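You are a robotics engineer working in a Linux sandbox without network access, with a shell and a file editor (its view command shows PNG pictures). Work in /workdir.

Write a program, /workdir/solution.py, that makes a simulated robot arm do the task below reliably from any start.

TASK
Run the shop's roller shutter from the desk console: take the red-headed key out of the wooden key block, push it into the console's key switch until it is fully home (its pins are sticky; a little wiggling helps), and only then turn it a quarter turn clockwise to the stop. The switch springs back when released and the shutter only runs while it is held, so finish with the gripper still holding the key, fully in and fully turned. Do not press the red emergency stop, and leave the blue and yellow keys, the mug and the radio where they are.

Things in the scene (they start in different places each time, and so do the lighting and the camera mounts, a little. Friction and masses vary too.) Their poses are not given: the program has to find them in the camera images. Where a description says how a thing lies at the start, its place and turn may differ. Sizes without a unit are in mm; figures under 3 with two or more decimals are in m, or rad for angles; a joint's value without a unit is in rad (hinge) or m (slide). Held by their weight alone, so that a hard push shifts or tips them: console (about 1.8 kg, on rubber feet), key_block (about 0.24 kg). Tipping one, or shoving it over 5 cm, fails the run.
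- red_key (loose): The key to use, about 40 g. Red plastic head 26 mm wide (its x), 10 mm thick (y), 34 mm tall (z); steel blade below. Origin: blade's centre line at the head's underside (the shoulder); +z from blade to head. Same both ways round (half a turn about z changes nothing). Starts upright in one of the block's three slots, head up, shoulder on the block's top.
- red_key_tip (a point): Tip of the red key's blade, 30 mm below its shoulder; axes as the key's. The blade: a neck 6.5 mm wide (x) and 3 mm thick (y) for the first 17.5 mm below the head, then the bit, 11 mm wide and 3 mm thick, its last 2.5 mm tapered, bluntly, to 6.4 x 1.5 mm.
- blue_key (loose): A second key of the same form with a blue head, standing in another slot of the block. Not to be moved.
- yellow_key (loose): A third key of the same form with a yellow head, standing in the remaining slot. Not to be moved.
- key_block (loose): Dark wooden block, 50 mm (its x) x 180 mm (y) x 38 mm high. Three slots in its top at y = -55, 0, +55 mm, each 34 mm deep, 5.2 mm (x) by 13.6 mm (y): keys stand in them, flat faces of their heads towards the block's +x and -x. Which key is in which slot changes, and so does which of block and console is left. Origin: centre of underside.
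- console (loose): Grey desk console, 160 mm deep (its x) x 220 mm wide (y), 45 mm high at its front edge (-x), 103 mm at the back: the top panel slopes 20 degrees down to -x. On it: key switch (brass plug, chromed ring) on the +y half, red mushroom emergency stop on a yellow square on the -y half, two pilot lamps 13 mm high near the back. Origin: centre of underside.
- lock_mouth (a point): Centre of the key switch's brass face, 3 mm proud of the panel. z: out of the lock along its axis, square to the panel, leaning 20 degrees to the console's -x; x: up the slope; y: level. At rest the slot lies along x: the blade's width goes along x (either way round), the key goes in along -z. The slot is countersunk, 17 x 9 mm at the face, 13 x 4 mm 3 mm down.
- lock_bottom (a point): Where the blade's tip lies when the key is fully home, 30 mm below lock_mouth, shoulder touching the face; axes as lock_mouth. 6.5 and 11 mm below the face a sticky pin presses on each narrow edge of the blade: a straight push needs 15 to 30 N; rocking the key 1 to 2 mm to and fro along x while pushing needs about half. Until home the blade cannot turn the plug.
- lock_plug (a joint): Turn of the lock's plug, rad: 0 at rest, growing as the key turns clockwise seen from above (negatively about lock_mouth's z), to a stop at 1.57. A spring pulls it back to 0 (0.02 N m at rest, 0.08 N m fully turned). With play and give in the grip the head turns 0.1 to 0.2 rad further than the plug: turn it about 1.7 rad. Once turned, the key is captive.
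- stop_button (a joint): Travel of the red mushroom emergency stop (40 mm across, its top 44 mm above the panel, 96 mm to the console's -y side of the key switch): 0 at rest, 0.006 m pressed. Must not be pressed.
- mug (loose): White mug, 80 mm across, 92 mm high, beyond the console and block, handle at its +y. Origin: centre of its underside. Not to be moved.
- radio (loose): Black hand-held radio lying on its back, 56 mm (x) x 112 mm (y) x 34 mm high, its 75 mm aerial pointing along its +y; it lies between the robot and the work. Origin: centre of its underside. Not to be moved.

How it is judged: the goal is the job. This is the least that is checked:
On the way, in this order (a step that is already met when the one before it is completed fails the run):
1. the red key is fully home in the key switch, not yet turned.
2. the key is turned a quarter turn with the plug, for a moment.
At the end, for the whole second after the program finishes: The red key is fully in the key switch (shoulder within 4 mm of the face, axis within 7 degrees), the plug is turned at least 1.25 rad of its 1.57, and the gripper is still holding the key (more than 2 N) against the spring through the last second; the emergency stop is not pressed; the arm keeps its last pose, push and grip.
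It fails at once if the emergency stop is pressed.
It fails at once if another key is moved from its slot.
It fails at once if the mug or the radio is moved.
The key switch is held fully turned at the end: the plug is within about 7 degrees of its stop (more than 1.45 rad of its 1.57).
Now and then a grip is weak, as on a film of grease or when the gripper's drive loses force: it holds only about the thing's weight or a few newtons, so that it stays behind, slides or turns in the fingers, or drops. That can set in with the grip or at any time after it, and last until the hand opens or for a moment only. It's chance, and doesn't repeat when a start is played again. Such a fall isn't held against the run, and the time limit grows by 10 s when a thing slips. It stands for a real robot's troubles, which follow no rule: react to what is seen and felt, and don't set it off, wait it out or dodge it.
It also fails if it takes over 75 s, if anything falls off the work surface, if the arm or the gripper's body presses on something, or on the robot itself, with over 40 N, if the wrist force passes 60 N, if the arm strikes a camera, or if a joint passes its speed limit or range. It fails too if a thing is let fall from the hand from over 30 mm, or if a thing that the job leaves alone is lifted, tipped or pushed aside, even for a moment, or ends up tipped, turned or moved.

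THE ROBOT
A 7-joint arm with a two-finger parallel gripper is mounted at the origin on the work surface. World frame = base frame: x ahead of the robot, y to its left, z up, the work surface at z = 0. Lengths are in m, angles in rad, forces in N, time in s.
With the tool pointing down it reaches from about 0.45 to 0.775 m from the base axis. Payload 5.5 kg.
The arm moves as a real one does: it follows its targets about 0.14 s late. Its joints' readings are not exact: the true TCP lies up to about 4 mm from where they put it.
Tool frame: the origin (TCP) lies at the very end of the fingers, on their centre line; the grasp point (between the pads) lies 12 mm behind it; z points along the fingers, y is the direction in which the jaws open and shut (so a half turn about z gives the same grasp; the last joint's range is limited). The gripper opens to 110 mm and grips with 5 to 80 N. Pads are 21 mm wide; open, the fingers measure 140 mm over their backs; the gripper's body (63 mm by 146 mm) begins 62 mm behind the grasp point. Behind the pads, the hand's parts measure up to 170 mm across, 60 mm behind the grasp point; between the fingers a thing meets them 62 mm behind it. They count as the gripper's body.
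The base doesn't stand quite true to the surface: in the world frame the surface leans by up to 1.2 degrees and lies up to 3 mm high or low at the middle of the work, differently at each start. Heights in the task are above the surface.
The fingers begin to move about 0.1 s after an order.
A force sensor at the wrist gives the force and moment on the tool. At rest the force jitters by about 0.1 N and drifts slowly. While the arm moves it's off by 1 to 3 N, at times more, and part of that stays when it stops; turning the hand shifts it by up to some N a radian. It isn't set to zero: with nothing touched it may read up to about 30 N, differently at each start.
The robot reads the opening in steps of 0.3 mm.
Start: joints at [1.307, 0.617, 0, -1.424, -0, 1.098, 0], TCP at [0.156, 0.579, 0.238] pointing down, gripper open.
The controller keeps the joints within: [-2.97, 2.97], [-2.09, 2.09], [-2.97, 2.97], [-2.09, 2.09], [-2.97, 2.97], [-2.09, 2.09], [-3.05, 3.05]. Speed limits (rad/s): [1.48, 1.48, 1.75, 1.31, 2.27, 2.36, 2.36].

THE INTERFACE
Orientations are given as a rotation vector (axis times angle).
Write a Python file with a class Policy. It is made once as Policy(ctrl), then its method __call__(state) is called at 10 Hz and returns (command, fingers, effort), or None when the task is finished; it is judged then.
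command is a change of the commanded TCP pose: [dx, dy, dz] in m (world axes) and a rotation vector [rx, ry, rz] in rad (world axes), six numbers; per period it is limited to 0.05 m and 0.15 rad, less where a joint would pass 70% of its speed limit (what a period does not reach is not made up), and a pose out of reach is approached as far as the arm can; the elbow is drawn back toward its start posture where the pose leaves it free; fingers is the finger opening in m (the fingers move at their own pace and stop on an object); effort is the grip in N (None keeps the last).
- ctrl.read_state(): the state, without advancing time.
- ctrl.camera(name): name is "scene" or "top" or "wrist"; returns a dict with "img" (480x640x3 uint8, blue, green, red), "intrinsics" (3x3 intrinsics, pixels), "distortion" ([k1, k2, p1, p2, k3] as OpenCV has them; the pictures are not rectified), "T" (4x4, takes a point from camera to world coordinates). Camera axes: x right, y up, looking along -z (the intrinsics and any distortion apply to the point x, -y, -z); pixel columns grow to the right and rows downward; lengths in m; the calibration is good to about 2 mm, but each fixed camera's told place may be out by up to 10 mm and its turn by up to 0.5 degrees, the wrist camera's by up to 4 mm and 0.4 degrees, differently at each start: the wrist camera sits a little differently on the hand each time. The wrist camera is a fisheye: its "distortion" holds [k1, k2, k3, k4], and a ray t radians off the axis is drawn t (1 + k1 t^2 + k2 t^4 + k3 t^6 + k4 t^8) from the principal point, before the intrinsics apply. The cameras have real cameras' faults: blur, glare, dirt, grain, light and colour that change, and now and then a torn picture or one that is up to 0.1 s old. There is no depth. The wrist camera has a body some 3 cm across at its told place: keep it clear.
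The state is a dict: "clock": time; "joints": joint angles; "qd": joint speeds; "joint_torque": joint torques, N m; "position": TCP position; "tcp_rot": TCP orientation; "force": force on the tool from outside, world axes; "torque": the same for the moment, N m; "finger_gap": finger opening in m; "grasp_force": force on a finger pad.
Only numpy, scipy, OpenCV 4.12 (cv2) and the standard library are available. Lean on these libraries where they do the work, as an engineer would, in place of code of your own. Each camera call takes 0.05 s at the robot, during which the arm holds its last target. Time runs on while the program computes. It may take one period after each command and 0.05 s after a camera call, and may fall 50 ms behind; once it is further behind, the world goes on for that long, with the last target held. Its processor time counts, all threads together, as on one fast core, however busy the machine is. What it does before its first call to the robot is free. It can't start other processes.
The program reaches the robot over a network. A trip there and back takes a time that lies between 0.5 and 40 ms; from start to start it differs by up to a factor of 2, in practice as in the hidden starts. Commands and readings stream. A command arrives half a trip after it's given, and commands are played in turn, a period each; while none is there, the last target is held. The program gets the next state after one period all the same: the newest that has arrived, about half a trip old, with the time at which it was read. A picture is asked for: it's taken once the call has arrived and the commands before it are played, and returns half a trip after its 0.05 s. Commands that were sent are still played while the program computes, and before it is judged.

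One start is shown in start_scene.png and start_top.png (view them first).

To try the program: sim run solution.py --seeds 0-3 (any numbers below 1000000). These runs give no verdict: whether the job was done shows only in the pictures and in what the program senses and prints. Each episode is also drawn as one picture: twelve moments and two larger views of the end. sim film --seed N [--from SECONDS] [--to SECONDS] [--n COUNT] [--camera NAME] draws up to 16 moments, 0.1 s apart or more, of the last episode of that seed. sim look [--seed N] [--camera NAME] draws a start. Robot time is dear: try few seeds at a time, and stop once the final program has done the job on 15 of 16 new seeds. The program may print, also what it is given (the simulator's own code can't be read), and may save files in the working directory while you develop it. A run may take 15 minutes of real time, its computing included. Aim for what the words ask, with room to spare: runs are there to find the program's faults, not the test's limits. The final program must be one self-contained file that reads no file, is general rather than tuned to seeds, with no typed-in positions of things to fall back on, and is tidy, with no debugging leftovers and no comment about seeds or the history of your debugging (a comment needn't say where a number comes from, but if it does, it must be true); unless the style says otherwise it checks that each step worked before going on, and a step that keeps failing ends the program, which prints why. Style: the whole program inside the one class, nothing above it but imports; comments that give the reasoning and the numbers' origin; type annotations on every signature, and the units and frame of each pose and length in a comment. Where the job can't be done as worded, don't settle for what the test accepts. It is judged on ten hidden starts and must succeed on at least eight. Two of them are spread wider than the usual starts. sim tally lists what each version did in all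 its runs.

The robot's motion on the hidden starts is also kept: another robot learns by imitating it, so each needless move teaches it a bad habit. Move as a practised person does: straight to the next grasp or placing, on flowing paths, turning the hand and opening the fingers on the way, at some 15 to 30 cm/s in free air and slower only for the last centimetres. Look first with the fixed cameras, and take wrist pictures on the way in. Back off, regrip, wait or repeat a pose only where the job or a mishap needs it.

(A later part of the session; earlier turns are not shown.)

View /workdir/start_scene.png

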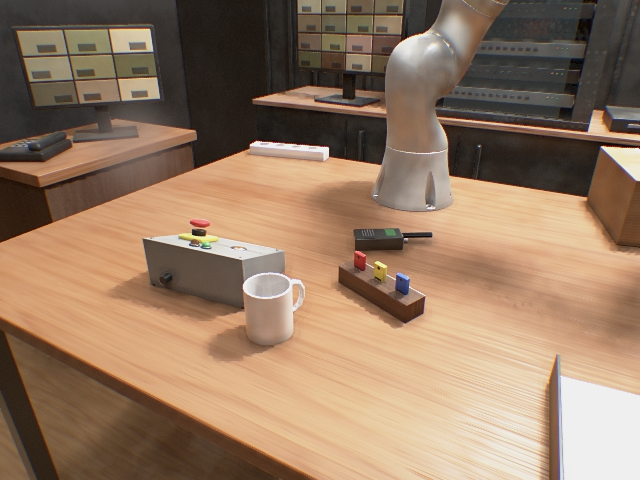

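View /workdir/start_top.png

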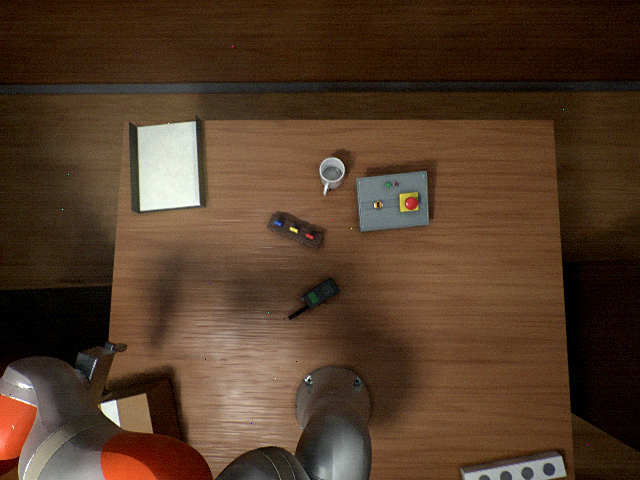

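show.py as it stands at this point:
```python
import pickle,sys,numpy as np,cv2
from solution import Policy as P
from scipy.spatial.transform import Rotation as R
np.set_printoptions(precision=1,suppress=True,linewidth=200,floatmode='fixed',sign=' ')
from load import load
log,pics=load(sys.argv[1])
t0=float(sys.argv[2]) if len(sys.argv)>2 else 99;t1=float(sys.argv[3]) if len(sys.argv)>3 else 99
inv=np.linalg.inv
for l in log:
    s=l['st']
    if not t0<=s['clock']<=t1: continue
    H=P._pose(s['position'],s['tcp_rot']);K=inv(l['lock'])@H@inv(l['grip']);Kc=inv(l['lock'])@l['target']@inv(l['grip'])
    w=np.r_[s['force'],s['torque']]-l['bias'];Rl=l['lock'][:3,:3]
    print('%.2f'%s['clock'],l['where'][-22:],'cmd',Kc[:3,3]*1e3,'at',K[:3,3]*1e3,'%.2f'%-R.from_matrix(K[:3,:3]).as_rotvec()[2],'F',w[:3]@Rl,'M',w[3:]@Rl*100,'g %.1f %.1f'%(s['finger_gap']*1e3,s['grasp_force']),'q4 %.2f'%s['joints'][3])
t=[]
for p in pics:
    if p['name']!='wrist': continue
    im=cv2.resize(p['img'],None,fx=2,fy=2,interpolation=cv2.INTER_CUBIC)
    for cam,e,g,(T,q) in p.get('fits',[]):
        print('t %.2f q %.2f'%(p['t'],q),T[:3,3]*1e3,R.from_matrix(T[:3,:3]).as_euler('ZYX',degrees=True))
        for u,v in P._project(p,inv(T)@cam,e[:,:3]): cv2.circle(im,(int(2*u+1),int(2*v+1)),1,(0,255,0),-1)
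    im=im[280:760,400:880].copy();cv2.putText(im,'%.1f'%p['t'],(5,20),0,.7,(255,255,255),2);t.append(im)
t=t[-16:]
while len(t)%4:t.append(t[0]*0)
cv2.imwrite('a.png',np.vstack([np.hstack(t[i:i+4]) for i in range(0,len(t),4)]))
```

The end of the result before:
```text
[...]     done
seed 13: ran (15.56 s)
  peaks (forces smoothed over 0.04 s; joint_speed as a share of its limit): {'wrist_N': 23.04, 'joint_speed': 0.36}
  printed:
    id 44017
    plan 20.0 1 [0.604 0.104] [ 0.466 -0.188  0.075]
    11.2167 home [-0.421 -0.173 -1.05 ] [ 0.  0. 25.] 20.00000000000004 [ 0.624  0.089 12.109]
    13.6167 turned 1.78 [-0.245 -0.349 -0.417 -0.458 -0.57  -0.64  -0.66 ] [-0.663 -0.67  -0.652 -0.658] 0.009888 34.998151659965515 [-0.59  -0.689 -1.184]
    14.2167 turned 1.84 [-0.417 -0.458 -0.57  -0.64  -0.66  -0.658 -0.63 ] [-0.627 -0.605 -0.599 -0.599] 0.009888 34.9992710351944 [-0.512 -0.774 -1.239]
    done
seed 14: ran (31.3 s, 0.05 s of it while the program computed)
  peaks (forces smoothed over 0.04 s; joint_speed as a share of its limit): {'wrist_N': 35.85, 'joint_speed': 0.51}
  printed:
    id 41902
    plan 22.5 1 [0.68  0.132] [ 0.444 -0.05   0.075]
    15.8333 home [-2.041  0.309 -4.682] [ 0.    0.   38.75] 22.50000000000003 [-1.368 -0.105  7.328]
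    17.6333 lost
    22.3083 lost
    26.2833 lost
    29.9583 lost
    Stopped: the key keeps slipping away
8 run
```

```bash
cd /workdir; python3 show.py 40116 3.5 7 | cut -c1-160; cp a.png b.png; python3 show.py 41902 3.5 18 | cut -c1-160|awk 'NR%2||/^t/'; sed -i 's/^t=t\[-16:\]/k=int(sys.argv[4]) if len(sys.argv)>4 else 0;t=t[k:k+16]/' show.py; python3 show.py 41902 >/dev/null
```

View /workdir/b.png

View /workdir/a.png

```text
3.58 _fetch/_follow cmd [ 169.2 -459.5    7.5] at [ 168.7 -423.6   37.3] -1.54 F [-12.6   0.8  -1.9] M [-6.8 -4.8 -8.3] g 43.9 0.0 q4 -1.76
3.67 _fetch/_follow cmd [ 166.3 -461.9   -2.7] at [ 170.4 -441.7   26.0] -1.54 F [-13.2   2.8  -1.7] M [-8.4 -5.5 -7.7] g 43.9 0.0 q4 -1.75
3.77 _fetch/_follow cmd [ 165.8 -462.0   -4.1] at [ 169.9 -453.8   14.1] -1.54 F [-12.3   2.0  -3.8] M [-8.0 -5.0 -7.5] g 43.9 0.0 q4 -1.74
3.88 _fetch/_close_in cmd [ 166.8 -455.3  -14.0] at [ 167.7 -459.7    3.2] -1.54 F [-13.2   2.9  -5.3] M [-4.4 -4.1 -9.9] g 43.9 0.0 q4 -1.74
4.06 _fetch/_close_in cmd [ 165.0 -453.1  -22.9] at [ 166.0 -461.7   -3.9] -1.54 F [-13.1   1.9  -1.6] M [-5.7  2.9 -9.3] g 43.9 0.0 q4 -1.74
4.16 _fetch/_close_in cmd [ 162.4 -452.4  -31.5] at [ 166.5 -458.2   -9.7] -1.54 F [-12.6   2.9  -3.5] M [  3.9  -3.7 -12.7] g 43.9 0.0 q4 -1.74
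4.26 _fetch/_close_in cmd [ 160.0 -450.1  -40.3] at [ 165.8 -454.6  -18.3] -1.55 F [-12.9   4.3  -3.9] M [  4.7  -4.1 -12.7] g 43.9 0.0 q4 -1.73
4.44 _fetch/_close_in cmd [ 157.2 -449.4  -48.8] at [ 162.6 -452.5  -30.5] -1.55 F [-12.7   3.2  -2.3] M [ -0.1  -1.0 -10.6] g 43.9 0.0 q4 -1.73
4.54 _fetch/_close_in cmd [ 154.2 -449.2  -57.3] at [ 161.2 -451.2  -36.4] -1.54 F [-13.0   4.2  -2.2] M [  2.4  -2.1 -12.8] g 43.9 0.0 q4 -1.73
4.64 _fetch/_close_in cmd [ 150.8 -451.0  -65.6] at [ 158.7 -449.9  -44.4] -1.53 F [-13.0   3.7  -2.4] M [  2.9  -1.9 -13.3] g 43.9 0.0 q4 -1.74
4.82 _fetch/_close_in cmd [ 147.8 -451.5  -73.6] at [ 154.5 -449.2  -56.0] -1.53 F [-12.7   3.7  -2.4] M [  4.3  -1.6 -12.7] g 43.9 0.0 q4 -1.74
4.92 _fetch/_close_in cmd [ 145.4 -451.7  -80.1] at [ 152.4 -450.1  -61.9] -1.53 F [-12.8   3.2  -2.9] M [  1.9  -2.3 -12.4] g 43.9 0.0 q4 -1.74
5.02 _fetch/_close_in cmd [ 144.9 -450.6  -81.6] at [ 149.5 -451.0  -69.4] -1.53 F [-12.5   1.9  -3.4] M [  1.7  -2.4 -12.0] g 43.9 0.0 q4 -1.74
5.19 _fetch/_close_in cmd [ 144.9 -450.3  -81.6] at [ 145.8 -451.6  -78.9] -1.53 F [-12.9   3.5  -3.4] M [  0.5  -2.2 -10.9] g 43.9 0.0 q4 -1.74
5.29 _fetch/_close_in cmd [ 144.9 -450.2  -81.6] at [ 145.2 -451.0  -80.6] -1.53 F [-12.6   3.2  -3.4] M [  2.0  -2.6 -11.6] g 43.9 0.0 q4 -1.74
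5.39 _fetch/_close_in cmd [ 144.7 -451.6  -81.9] at [ 145.0 -450.5  -81.3] -1.54 F [-12.9   3.6  -2.9] M [  1.7  -2.3 -11.2] g 43.9 0.0 q4 -1.74
5.57 _fetch/_close_in cmd [ 144.7 -452.0  -81.9] at [ 145.0 -450.2  -81.5] -1.55 F [-12.6   3.5  -3.0] M [  3.0  -2.0 -12.3] g 43.9 0.0 q4 -1.74
5.67 _fetch/_close_in cmd [ 144.7 -452.1  -81.9] at [ 144.9 -451.0  -81.7] -1.54 F [-12.9   3.2  -3.3] M [  1.3  -2.5 -12.2] g 43.9 0.0 q4 -1.74
5.77 _fetch/_close_in cmd [ 141.6 -452.6  -90.4] at [ 144.8 -451.5  -81.8] -1.54 F [-12.7   2.8  -3.2] M [  1.0  -1.9 -11.8] g 43.9 0.0 q4 -1.74
5.94 _fetch/_close_in cmd [ 138.7 -452.8  -98.2] at [ 144.7 -452.0  -82.2] -1.54 F [-11.8   3.3  -1.4] M [  2.9  -1.2 -11.4] g 43.9 0.0 q4 -1.74
6.04 _fetch/_close_in cmd [ 136.5 -452.8 -104.4] at [ 143.1 -452.3  -86.8] -1.54 F [-12.8   2.4  -2.9] M [  2.3  -2.3 -11.8] g 43.9 0.0 q4 -1.74
6.14 _fetch/_close_in cmd [ 134.8 -452.8 -109.0] at [ 140.3 -452.6  -94.1] -1.54 F [-12.2   3.0  -3.3] M [  2.6  -2.2 -11.9] g 43.9 0.0 q4 -1.74
6.24 _fetch/_close_in cmd [ 134.2 -452.8 -110.8] at [ 137.8 -452.7 -100.9] -1.54 F [-12.5   3.0  -3.6] M [  1.6  -3.0 -12.2] g 43.9 0.0 q4 -1.73
t 0.00 q 0.81 [ 2.0 -2.1 -2.5] [ 0.1 -0.1 -0.1]
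t 3.88 q 0.79 [ 2.0 -2.1 -2.4] [ 0.0 -0.1 -0.1]
t 3.88 q 0.41 [ 489.3 -216.3   -8.0] [-15.3   0.0   0.0]
t 4.26 q 0.43 [ 490.0 -213.4  -23.8] [-16.5  -0.1  -0.2]
t 4.64 q 0.46 [ 488.7 -215.7  -25.9] [-16.7  -0.1  -0.0]
t 5.02 q 0.46 [ 490.4 -214.5  -20.0] [-15.2   0.0   0.0]
t 5.39 q 0.42 [ 489.4 -216.3  -20.3] [-15.8  -0.1  -0.1]
t 5.77 q 0.39 [ 488.8 -216.9  -21.0] [-16.1  -0.0  -0.1]
3.59 _fetch/_close_in cmd [253.6 156.4 -74.3] at [262.4 173.6 -51.9] -1.62 F [ 7.7  5.4 -6.3] M [ 47.4  15.5 -17.2] g 43.9 0.0 q4 -1.12
3.88 _fetch/_close_in cmd [247.4 155.0 -91.3] at [255.6 158.8 -69.4] -1.63 F [ 8.0  4.6 -6.0] M [ 45.7  15.7 -16.5] g 43.9 0.0 q4 -1.14
4.18 _fetch/_close_in cmd [ 243.2  157.1 -102.7] at [247.7 155.1 -90.0] -1.62 F [ 6.7  4.0 -6.2] M [ 45.5  17.3 -18.5] g 43.9 0.0 q4 -1.14
4.38 _fetch/_close_in cmd [ 242.5  156.3 -105.3] at [244.5 156.7 -99.2] -1.62 F [ 7.0  5.6 -7.4] M [ 49.1  15.2 -17.5] g 43.9 0.0 q4 -1.13
4.68 _fetch/_close_in cmd [ 242.5  155.9 -105.3] at [ 242.4  156.8 -105.1] -1.62 F [ 7.2  4.4 -6.4] M [ 48.7  14.4 -17.7] g 43.9 0.0 q4 -1.13
4.97 _fetch/_close_in cmd [ 241.6  154.0 -105.0] at [ 242.5  156.0 -105.3] -1.61 F [ 7.4  4.6 -6.4] M [ 48.5  13.2 -17.5] g 43.9 0.0 q4 -1.12
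5.17 _fetch/_close_in cmd [ 242.0  154.5 -105.1] at [ 241.8  154.4 -105.0] -1.62 F [ 7.5  4.3 -6.3] M [ 47.2  15.4 -17.6] g 43.9 0.0 q4 -1.13
5.47 _fetch/_close_in cmd [ 242.1  154.8 -105.2] at [ 241.7  154.2 -105.0] -1.62 F [ 7.3  4.2 -6.3] M [ 47.0  14.5 -17.2] g 43.9 0.0 q4 -1.13
5.76 _fetch/_close_in cmd [ 236.6  155.3 -120.9] at [ 242.1  154.8 -105.2] -1.62 F [ 7.9  4.5 -5.3] M [ 44.8  15.1 -17.2] g 43.9 0.0 q4 -1.13
5.96 _fetch/_close_in cmd [ 233.1  155.3 -130.6] at [ 238.4  155.2 -115.9] -1.62 F [ 6.7  5.2 -6.3] M [ 47.9  14.4 -18.1] g 43.9 0.0 q4 -1.12
6.16 _fetch/_close/_hold cmd [ 232.9  155.3 -131.1] at [ 234.1  155.3 -127.5] -1.62 F [ 7.2  4.5 -7.3] M [ 48.9  13.1 -17.7] g 43.9 0.0 q4 -1.12
6.36 _fetch/_close/_hold cmd [ 232.9  155.3 -131.1] at [ 232.9  155.3 -130.9] -1.62 F [ 7.2  4.4 -6.2] M [ 48.1  13.7 -17.7] g 32.4 0.0 q4 -1.12
6.56 _carry/_follow cmd [ 238.4  155.3 -116.1] at [ 232.9  155.3 -131.0] -1.62 F [ 7.6  4.4 -7.3] M [ 53.4   4.7 -16.2] g 9.6 16.8 q4 -1.12
6.76 _carry/_follow cmd [247.3 155.3 -91.6] at [ 236.1  155.3 -121.9] -1.62 F [ 7.4  4.9 -7.9] M [ 51.9   9.6 -17.0] g 9.6 16.8 q4 -1.12
6.96 _carry/_follow cmd [264.4 155.4 -45.0] at [ 243.7  155.3 -101.3] -1.62 F [ 6.6  5.1 -8.9] M [ 52.7  14.8 -19.4] g 9.6 16.8 q4 -1.12
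7.16 _carry/_follow cmd [ 273.0  151.3    2.6] at [258.1 155.4 -62.3] -1.60 F [ 7.6  3.7 -8.4] M [ 52.0  15.1 -18.8] g 9.6 16.8 q4 -1.12
7.36 _carry/_follow cmd [ 244.3  133.6   29.5] at [272.1 153.6 -13.9] -1.50 F [10.1  5.8 -5.1] M [ 52.9  -0.4 -10.7] g 9.6 16.8 q4 -1.10
7.56 _carry/_follow cmd [ 213.5  116.0   47.1] at [ 254.6  139.7   20.7] -1.31 F [ 7.2  4.4 -6.3] M [45.8  6.8 -8.5] g 9.6 16.8 q4 -1.19
7.76 _carry/_follow cmd [ 182.7   98.4   61.3] at [ 224.5  122.0   41.1] -1.08 F [ 6.7  5.0 -6.5] M [40.4  3.3 -3.7] g 9.6 16.8 q4 -1.30
7.96 _carry/_follow cmd [ 150.5   80.2   74.3] at [ 193.7  104.4   56.4] -0.84 F [ 8.1  5.2 -7.0] M [35.1 -0.1  3.2] g 9.6 16.8 q4 -1.42
8.16 _carry/_follow cmd [ 115.5   60.6   86.9] at [ 162.0   86.3   69.7] -0.59 F [ 9.4  5.6 -7.5] M [28.0 -2.2 10.0] g 9.6 16.8 q4 -1.54
8.36 _carry/_follow cmd [ 75.0  38.6  99.1] at [ 128.0   67.2   82.5] -0.35 F [ 8.0  4.5 -6.2] M [21.6 -2.0 14.0] g 9.6 16.8 q4 -1.67
8.56 _carry/_follow cmd [  32.8   16.6  106.7] at [ 89.6  45.9  95.0] -0.15 F [ 8.0  3.3 -8.1] M [ 14.4   0.7  16.2] g 9.6 16.8 q4 -1.80
8.76 _carry/_follow cmd [   4.4    2.2  100.7] at [  47.2   23.4  104.5] -0.03 F [ 6.7  3.2 -5.3] M [  6.5   9.2  18.9] g 9.6 16.8 q4 -1.92
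8.96 _carry/_follow cmd [  0.0   0.0  90.0] at [  13.7    6.7  103.5] -0.00 F [ 5.7  3.7 -5.4] M [  5.1  16.2  20.1] g 9.6 16.8 q4 -2.01
9.26 _work_lock/_close_in cmd [  0.2   0.7  52.7] at [  1.1   7.9  69.7] 0.01 F [ 6.9  5.2 -5.7] M [ 14.8   5.8  16.1] g 9.6 16.8 q4 -2.03
9.46 _work_lock/_close_in cmd [-0.0  0.1 40.5] at [  0.2   2.4  58.1] 0.00 F [ 7.6  3.9 -7.3] M [  7.7   4.3  19.2] g 9.6 16.8 q4 -2.03
9.76 _work_lock/_close_in cmd [-0.0  0.0 34.0] at [-0.0  0.2 44.2] -0.00 F [ 6.7  4.4 -6.4] M [ 10.9   4.8  16.6] g 9.6 16.8 q4 -2.03
9.96 _work_lock/_push cmd [-0.0  0.0 30.8] at [-0.1  0.1 35.8] -0.00 F [-0.2  0.1  0.5] M [-0.3  0.6  0.1] g 9.6 16.8 q4 -2.02
10.16 _work_lock/_push cmd [  0.0   0.0  27.7] at [-0.1  0.0 32.0] -0.00 F [ 0.2  0.1  1.0] M [-0.4  2.1 -1.1] g 9.6 16.8 q4 -2.02
10.36 _work_lock/_push cmd [  0.0   0.0  24.7] at [  0.0   0.1  28.8] -0.00 F [-0.0  0.2  0.9] M [-0.6  1.7 -0.1] g 9.6 16.8 q4 -2.02
10.56 _work_lock/_push cmd [  0.0   0.0  21.6] at [-0.0  0.0 25.8] -0.00 F [ 0.2  0.2  1.4] M [-0.1  1.8 -0.3] g 9.6 16.8 q4 -2.01
10.76 _work_lock/_push cmd [  0.0   0.0  18.5] at [-0.0  0.0 22.7] -0.00 F [ 0.2  0.4  0.6] M [-0.2  2.1 -0.2] g 9.6 16.8 q4 -2.01
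10.96 _work_lock/_push cmd [  0.0   0.0  15.4] at [-0.1  0.0 19.6] -0.00 F [ 0.4  0.1  1.1] M [-0.3  1.7  0.2] g 9.6 16.8 q4 -2.01
11.16 _work_lock/_push cmd [  0.0   0.0  12.4] at [-0.0  0.1 16.5] -0.00 F [-0.1 -0.0  1.3] M [-1.0  0.9 -0.7] g 9.6 16.8 q4 -2.01
11.36 _work_lock/_push cmd [ 0.0  0.0  9.3] at [-0.0  0.1 13.5] -0.00 F [ 0.3 -0.1  1.5] M [-0.1  1.6 -0.7] g 9.6 16.8 q4 -2.01
11.65 _work_lock/_push cmd [ 0.0  0.1  6.3] at [  0.0   0.1  10.2] -0.00 F [ 0.4  0.3  1.2] M [-1.2  2.0 -0.4] g 9.6 16.8 q4 -2.00
11.85 _work_lock/_push cmd [ 0.1  0.1  3.2] at [-0.0  0.1  7.3] -0.00 F [ 0.2  0.1  0.8] M [-0.3  2.0  0.2] g 9.6 16.8 q4 -2.00
12.14 _work_lock/_push cmd [  0.1   0.1  13.1] at [-0.0  0.1 16.5] -0.00 F [ 0.0  0.3  1.0] M [-0.7  2.3  0.2] g 9.6 16.8 q4 -2.00
12.34 _work_lock/_push cmd [  0.1   0.1  10.1] at [-0.0  0.1 14.2] -0.00 F [ 0.0  0.4  1.1] M [-0.3  1.8 -0.3] g 9.6 16.8 q4 -2.00
12.54 _work_lock/_push cmd [ 1.0  0.1  9.1] at [-0.2  0.2 12.0] -0.00 F [-2.8  0.5 17.7] M [ 10.6 157.2  -4.2] g 9.6 16.9 q4 -2.00
12.83 _work_lock/_push cmd [-1.2  0.1  9.2] at [-0.3  0.2  9.7] 0.00 F [-4.5  1.0 27.7] M [  9.1 245.8  -5.0] g 9.6 17.0 q4 -1.99
13.03 _work_lock/_push cmd [ 0.7  0.2  9.0] at [-0.9  0.2  9.5] 0.00 F [-3.2  0.7 17.6] M [  0.6 144.4  -2.8] g 9.6 16.9 q4 -1.99
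13.23 _work_lock/_push cmd [-1.5  0.2  8.8] at [-0.5  0.2  9.4] 0.00 F [-4.2  0.9 23.1] M [  6.6 208.8  -4.3] g 9.6 17.0 q4 -1.99
13.43 _work_lock/_push cmd [ 0.3  0.2  8.7] at [-1.3  0.3  9.2] 0.00 F [-4.1  0.2 19.6] M [  1.0 171.8  -2.8] g 9.6 16.9 q4 -2.00
13.63 _work_lock/_push cmd [-1.8  0.2  8.6] at [-0.9  0.3  9.1] 0.00 F [-5.4  0.8 25.6] M [  7.7 240.4  -5.2] g 9.6 17.0 q4 -1.99
13.83 _work_lock/_push cmd [-0.0  0.3  8.4] at [-1.7  0.3  8.9] 0.00 F [-4.4  0.3 21.0] M [  2.0 193.2  -3.1] g 9.6 17.0 q4 -2.00
14.03 _work_lock/_push cmd [-2.2  0.3  8.2] at [-1.1  0.3  8.8] 0.00 F [-3.4  0.4 18.8] M [ -1.7 169.5  -1.4] g 9.6 17.0 q4 -1.99
14.23 _work_lock/_push cmd [-0.3  0.3  7.8] at [-1.7  0.3  8.5] 0.00 F [-1.8  0.3 12.5] M [-6.2 99.1  0.2] g 9.6 16.9 q4 -2.00
14.43 _work_lock/_push cmd [-2.4  0.3  7.3] at [-1.3  0.3  8.2] 0.00 F [-2.3  0.4 14.0] M [ -0.4 115.3  -1.0] g 9.6 16.8 q4 -2.00
14.63 _work_lock/_push cmd [-1.5  0.3  6.8] at [-1.9  0.3  7.6] -0.00 F [-2.0 -0.6 10.3] M [-8.5 79.4  1.0] g 9.6 16.8 q4 -2.00
14.83 _work_lock/_push cmd [-1.6  0.3  6.3] at [-1.8  0.3  7.2] 0.00 F [-2.2  0.1 11.6] M [-4.1 98.2 -1.0] g 9.6 16.8 q4 -2.00
15.03 _work_lock/_push cmd [-1.7  0.3  5.7] at [-1.8  0.3  6.6] 0.00 F [-2.2 -0.1 10.5] M [-4.7 86.7 -0.5] g 9.3 16.8 q4 -2.00
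15.23 _work_lock/_push cmd [-1.7  0.3  5.1] at [-1.9  0.3  6.1] -0.00 F [-1.9  0.1  9.5] M [-3.6 74.8 -0.0] g 9.3 16.8 q4 -2.00
15.43 _work_lock/_push cmd [-1.8  0.3  4.5] at [-1.9  0.3  5.4] 0.00 F [-1.6 -0.1  8.9] M [-4.0 69.4 -0.2] g 9.3 16.8 q4 -1.99
15.63 _work_lock/_push cmd [-1.9  0.3 -4.9] at [-2.0  0.3 -4.2] -0.00 F [-1.4  0.0  8.1] M [-3.4 64.4 -0.6] g 9.3 16.8 q4 -1.99
15.93 ck/_regrip/_open/_hold cmd [-1.9  0.3 -4.9] at [-2.1  0.3 -4.8] 0.00 F [-1.5 -0.1  7.4] M [-5.1 55.7  0.5] g 9.3 16.8 q4 -1.99
16.13 k_lock/_regrip/_follow cmd [ 2.1  0.2  6.4] at [ 2.6  0.3  8.3] -0.00 F [ 0.2  0.1  1.5] M [-0.7  1.1  0.5] g 17.6 0.0 q4 -1.99
16.33 k_lock/_regrip/_follow cmd [ 0.4  0.0  1.1] at [ 2.2  0.3  7.4] 0.00 F [-0.9  0.0  2.4] M [-0.1  4.4  0.6] g 17.9 0.0 q4 -1.98
16.53 k_lock/_regrip/_follow cmd [ 0.0  0.0  0.0] at [ 0.9  0.2  2.3] -0.00 F [ 0.6  0.9  0.9] M [  0.5 -20.3   0.6] g 17.9 0.0 q4 -1.90
16.73 ork_lock/_regrip/_hold cmd [ 0.0  0.0  0.0] at [ 0.2  0.1  0.2] -0.00 F [ 0.7 -0.1  1.4] M [ -0.8 -26.0   1.1] g 17.9 0.0 q4 -1.86
16.93 k/_regrip/_close/_hold cmd [ 0.0  0.0  0.0] at [-0.0  0.0  0.0] -0.00 F [ 0.1 -0.1 -0.0] M [ 0.5  0.3  1.0] g 17.9 0.0 q4 -1.85
17.13 k/_regrip/_close/_hold cmd [ 0.0  0.0  0.0] at [-0.0  0.0  0.0] -0.00 F [-0.1 -0.0 -0.1] M [-0.3 -0.4  0.6] g 0.9 0.0 q4 -1.85
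17.33 k/_regrip/_close/_hold cmd [ 0.0  0.0  0.0] at [-0.0  0.0  0.0] -0.00 F [ 0.1  0.1 -0.1] M [ 0.0  0.2  1.0] g 0.6 0.0 q4 -1.85
17.53 k/_regrip/_close/_hold cmd [ 0.0  0.0  0.0] at [-0.0  0.0  0.0] -0.00 F [ 0.1 -0.1 -0.1] M [ 0.2  1.2  1.0] g 0.6 0.0 q4 -1.85
17.73 _fetch/_follow cmd [ 11.1   6.5   6.3] at [-4.5  0.0  0.4] -0.00 F [-0.5 -0.1 -0.5] M [-2.1  2.1  2.3] g 0.6 0.0 q4 -1.85
17.93 _fetch/_follow cmd [ 45.6  21.6  18.5] at [ 4.7  3.9  3.9] -0.01 F [-1.3 -0.2 -0.5] M [-2.9  5.2  2.6] g 38.9 0.0 q4 -1.83
t 0.00 q 0.87 [ 1.9 -1.2  0.2] [ 0.2  0.0 -0.0]
t 3.20 q 0.85 [ 2.3 -1.4  0.2] [ 0.2  0.1  0.0]
t 3.20 q 0.54 [685.5 103.5  -9.3] [ 16.4   0.2   0.1]
t 3.59 q 0.53 [685.5 103.1 -13.3] [16.1 -0.1 -0.2]
t 3.98 q 0.48 [684.5 105.4  -8.8] [15.8  0.2 -0.1]
t 4.38 q 0.52 [684.7 104.0  -6.3] [15.5  0.4 -0.1]
t 4.78 q 0.42 [684.5 101.9  -8.6] [15.9  0.3 -0.1]
t 5.17 q 0.48 [684.7 103.0  -7.8] [15.9  0.4 -0.1]
t 5.57 q 0.53 [684.6 103.4  -6.4] [15.6  0.4 -0.0]
t 9.06 q 0.75 [444.7 -58.3  77.8] [ 12.8 -20.3  -0.4]
t 9.46 q 0.71 [444.7 -58.4  78.0] [ 12.8 -20.3  -0.4]
t 19.73 q 0.43 [681.5 112.8  -2.7] [18.0 -0.0  0.1]
t 20.13 q 0.45 [ 681.2  117.5    1.3] [18.1 -0.0  0.1]
t 20.52 q 0.45 [ 680.3  123.4    4.7] [18.6  0.1 -0.1]
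t 20.92 q 0.47 [ 680.8  123.3    4.2] [ 18.8   0.1   0.1]
t 23.01 q 0.41 [ 683.5  110.5    2.8] [17.9 -0.1  0.1]
t 23.41 q 0.49 [684.8 107.8  -5.8] [17.1 -0.1  0.1]
t 23.81 q 0.48 [685.0 106.3  -6.2] [16.6 -0.0 -0.1]
t 24.20 q 0.44 [ 685.1  106.9    0.3] [17.2 -0.2  0.1]
t 24.59 q 0.44 [ 684.9  107.6    4.4] [ 17.2   0.1   0.1]
t 24.98 q 0.45 [ 685.3  107.8    5.5] [ 17.6   0.1   0.1]
t 26.98 q 0.42 [ 682.0  115.2   12.4] [ 17.7   0.1   0.1]
t 27.38 q 0.44 [ 682.4  116.4   17.1] [ 18.1   0.2   0.0]
t 27.77 q 0.48 [ 682.9  113.9   16.0] [17.4  0.2 -0.0]
t 28.17 q 0.50 [ 684.0  111.2   11.4] [17.5  0.1 -0.0]
t 28.56 q 0.45 [ 684.1  111.5   12.0] [ 17.4   0.2   0.0]
```

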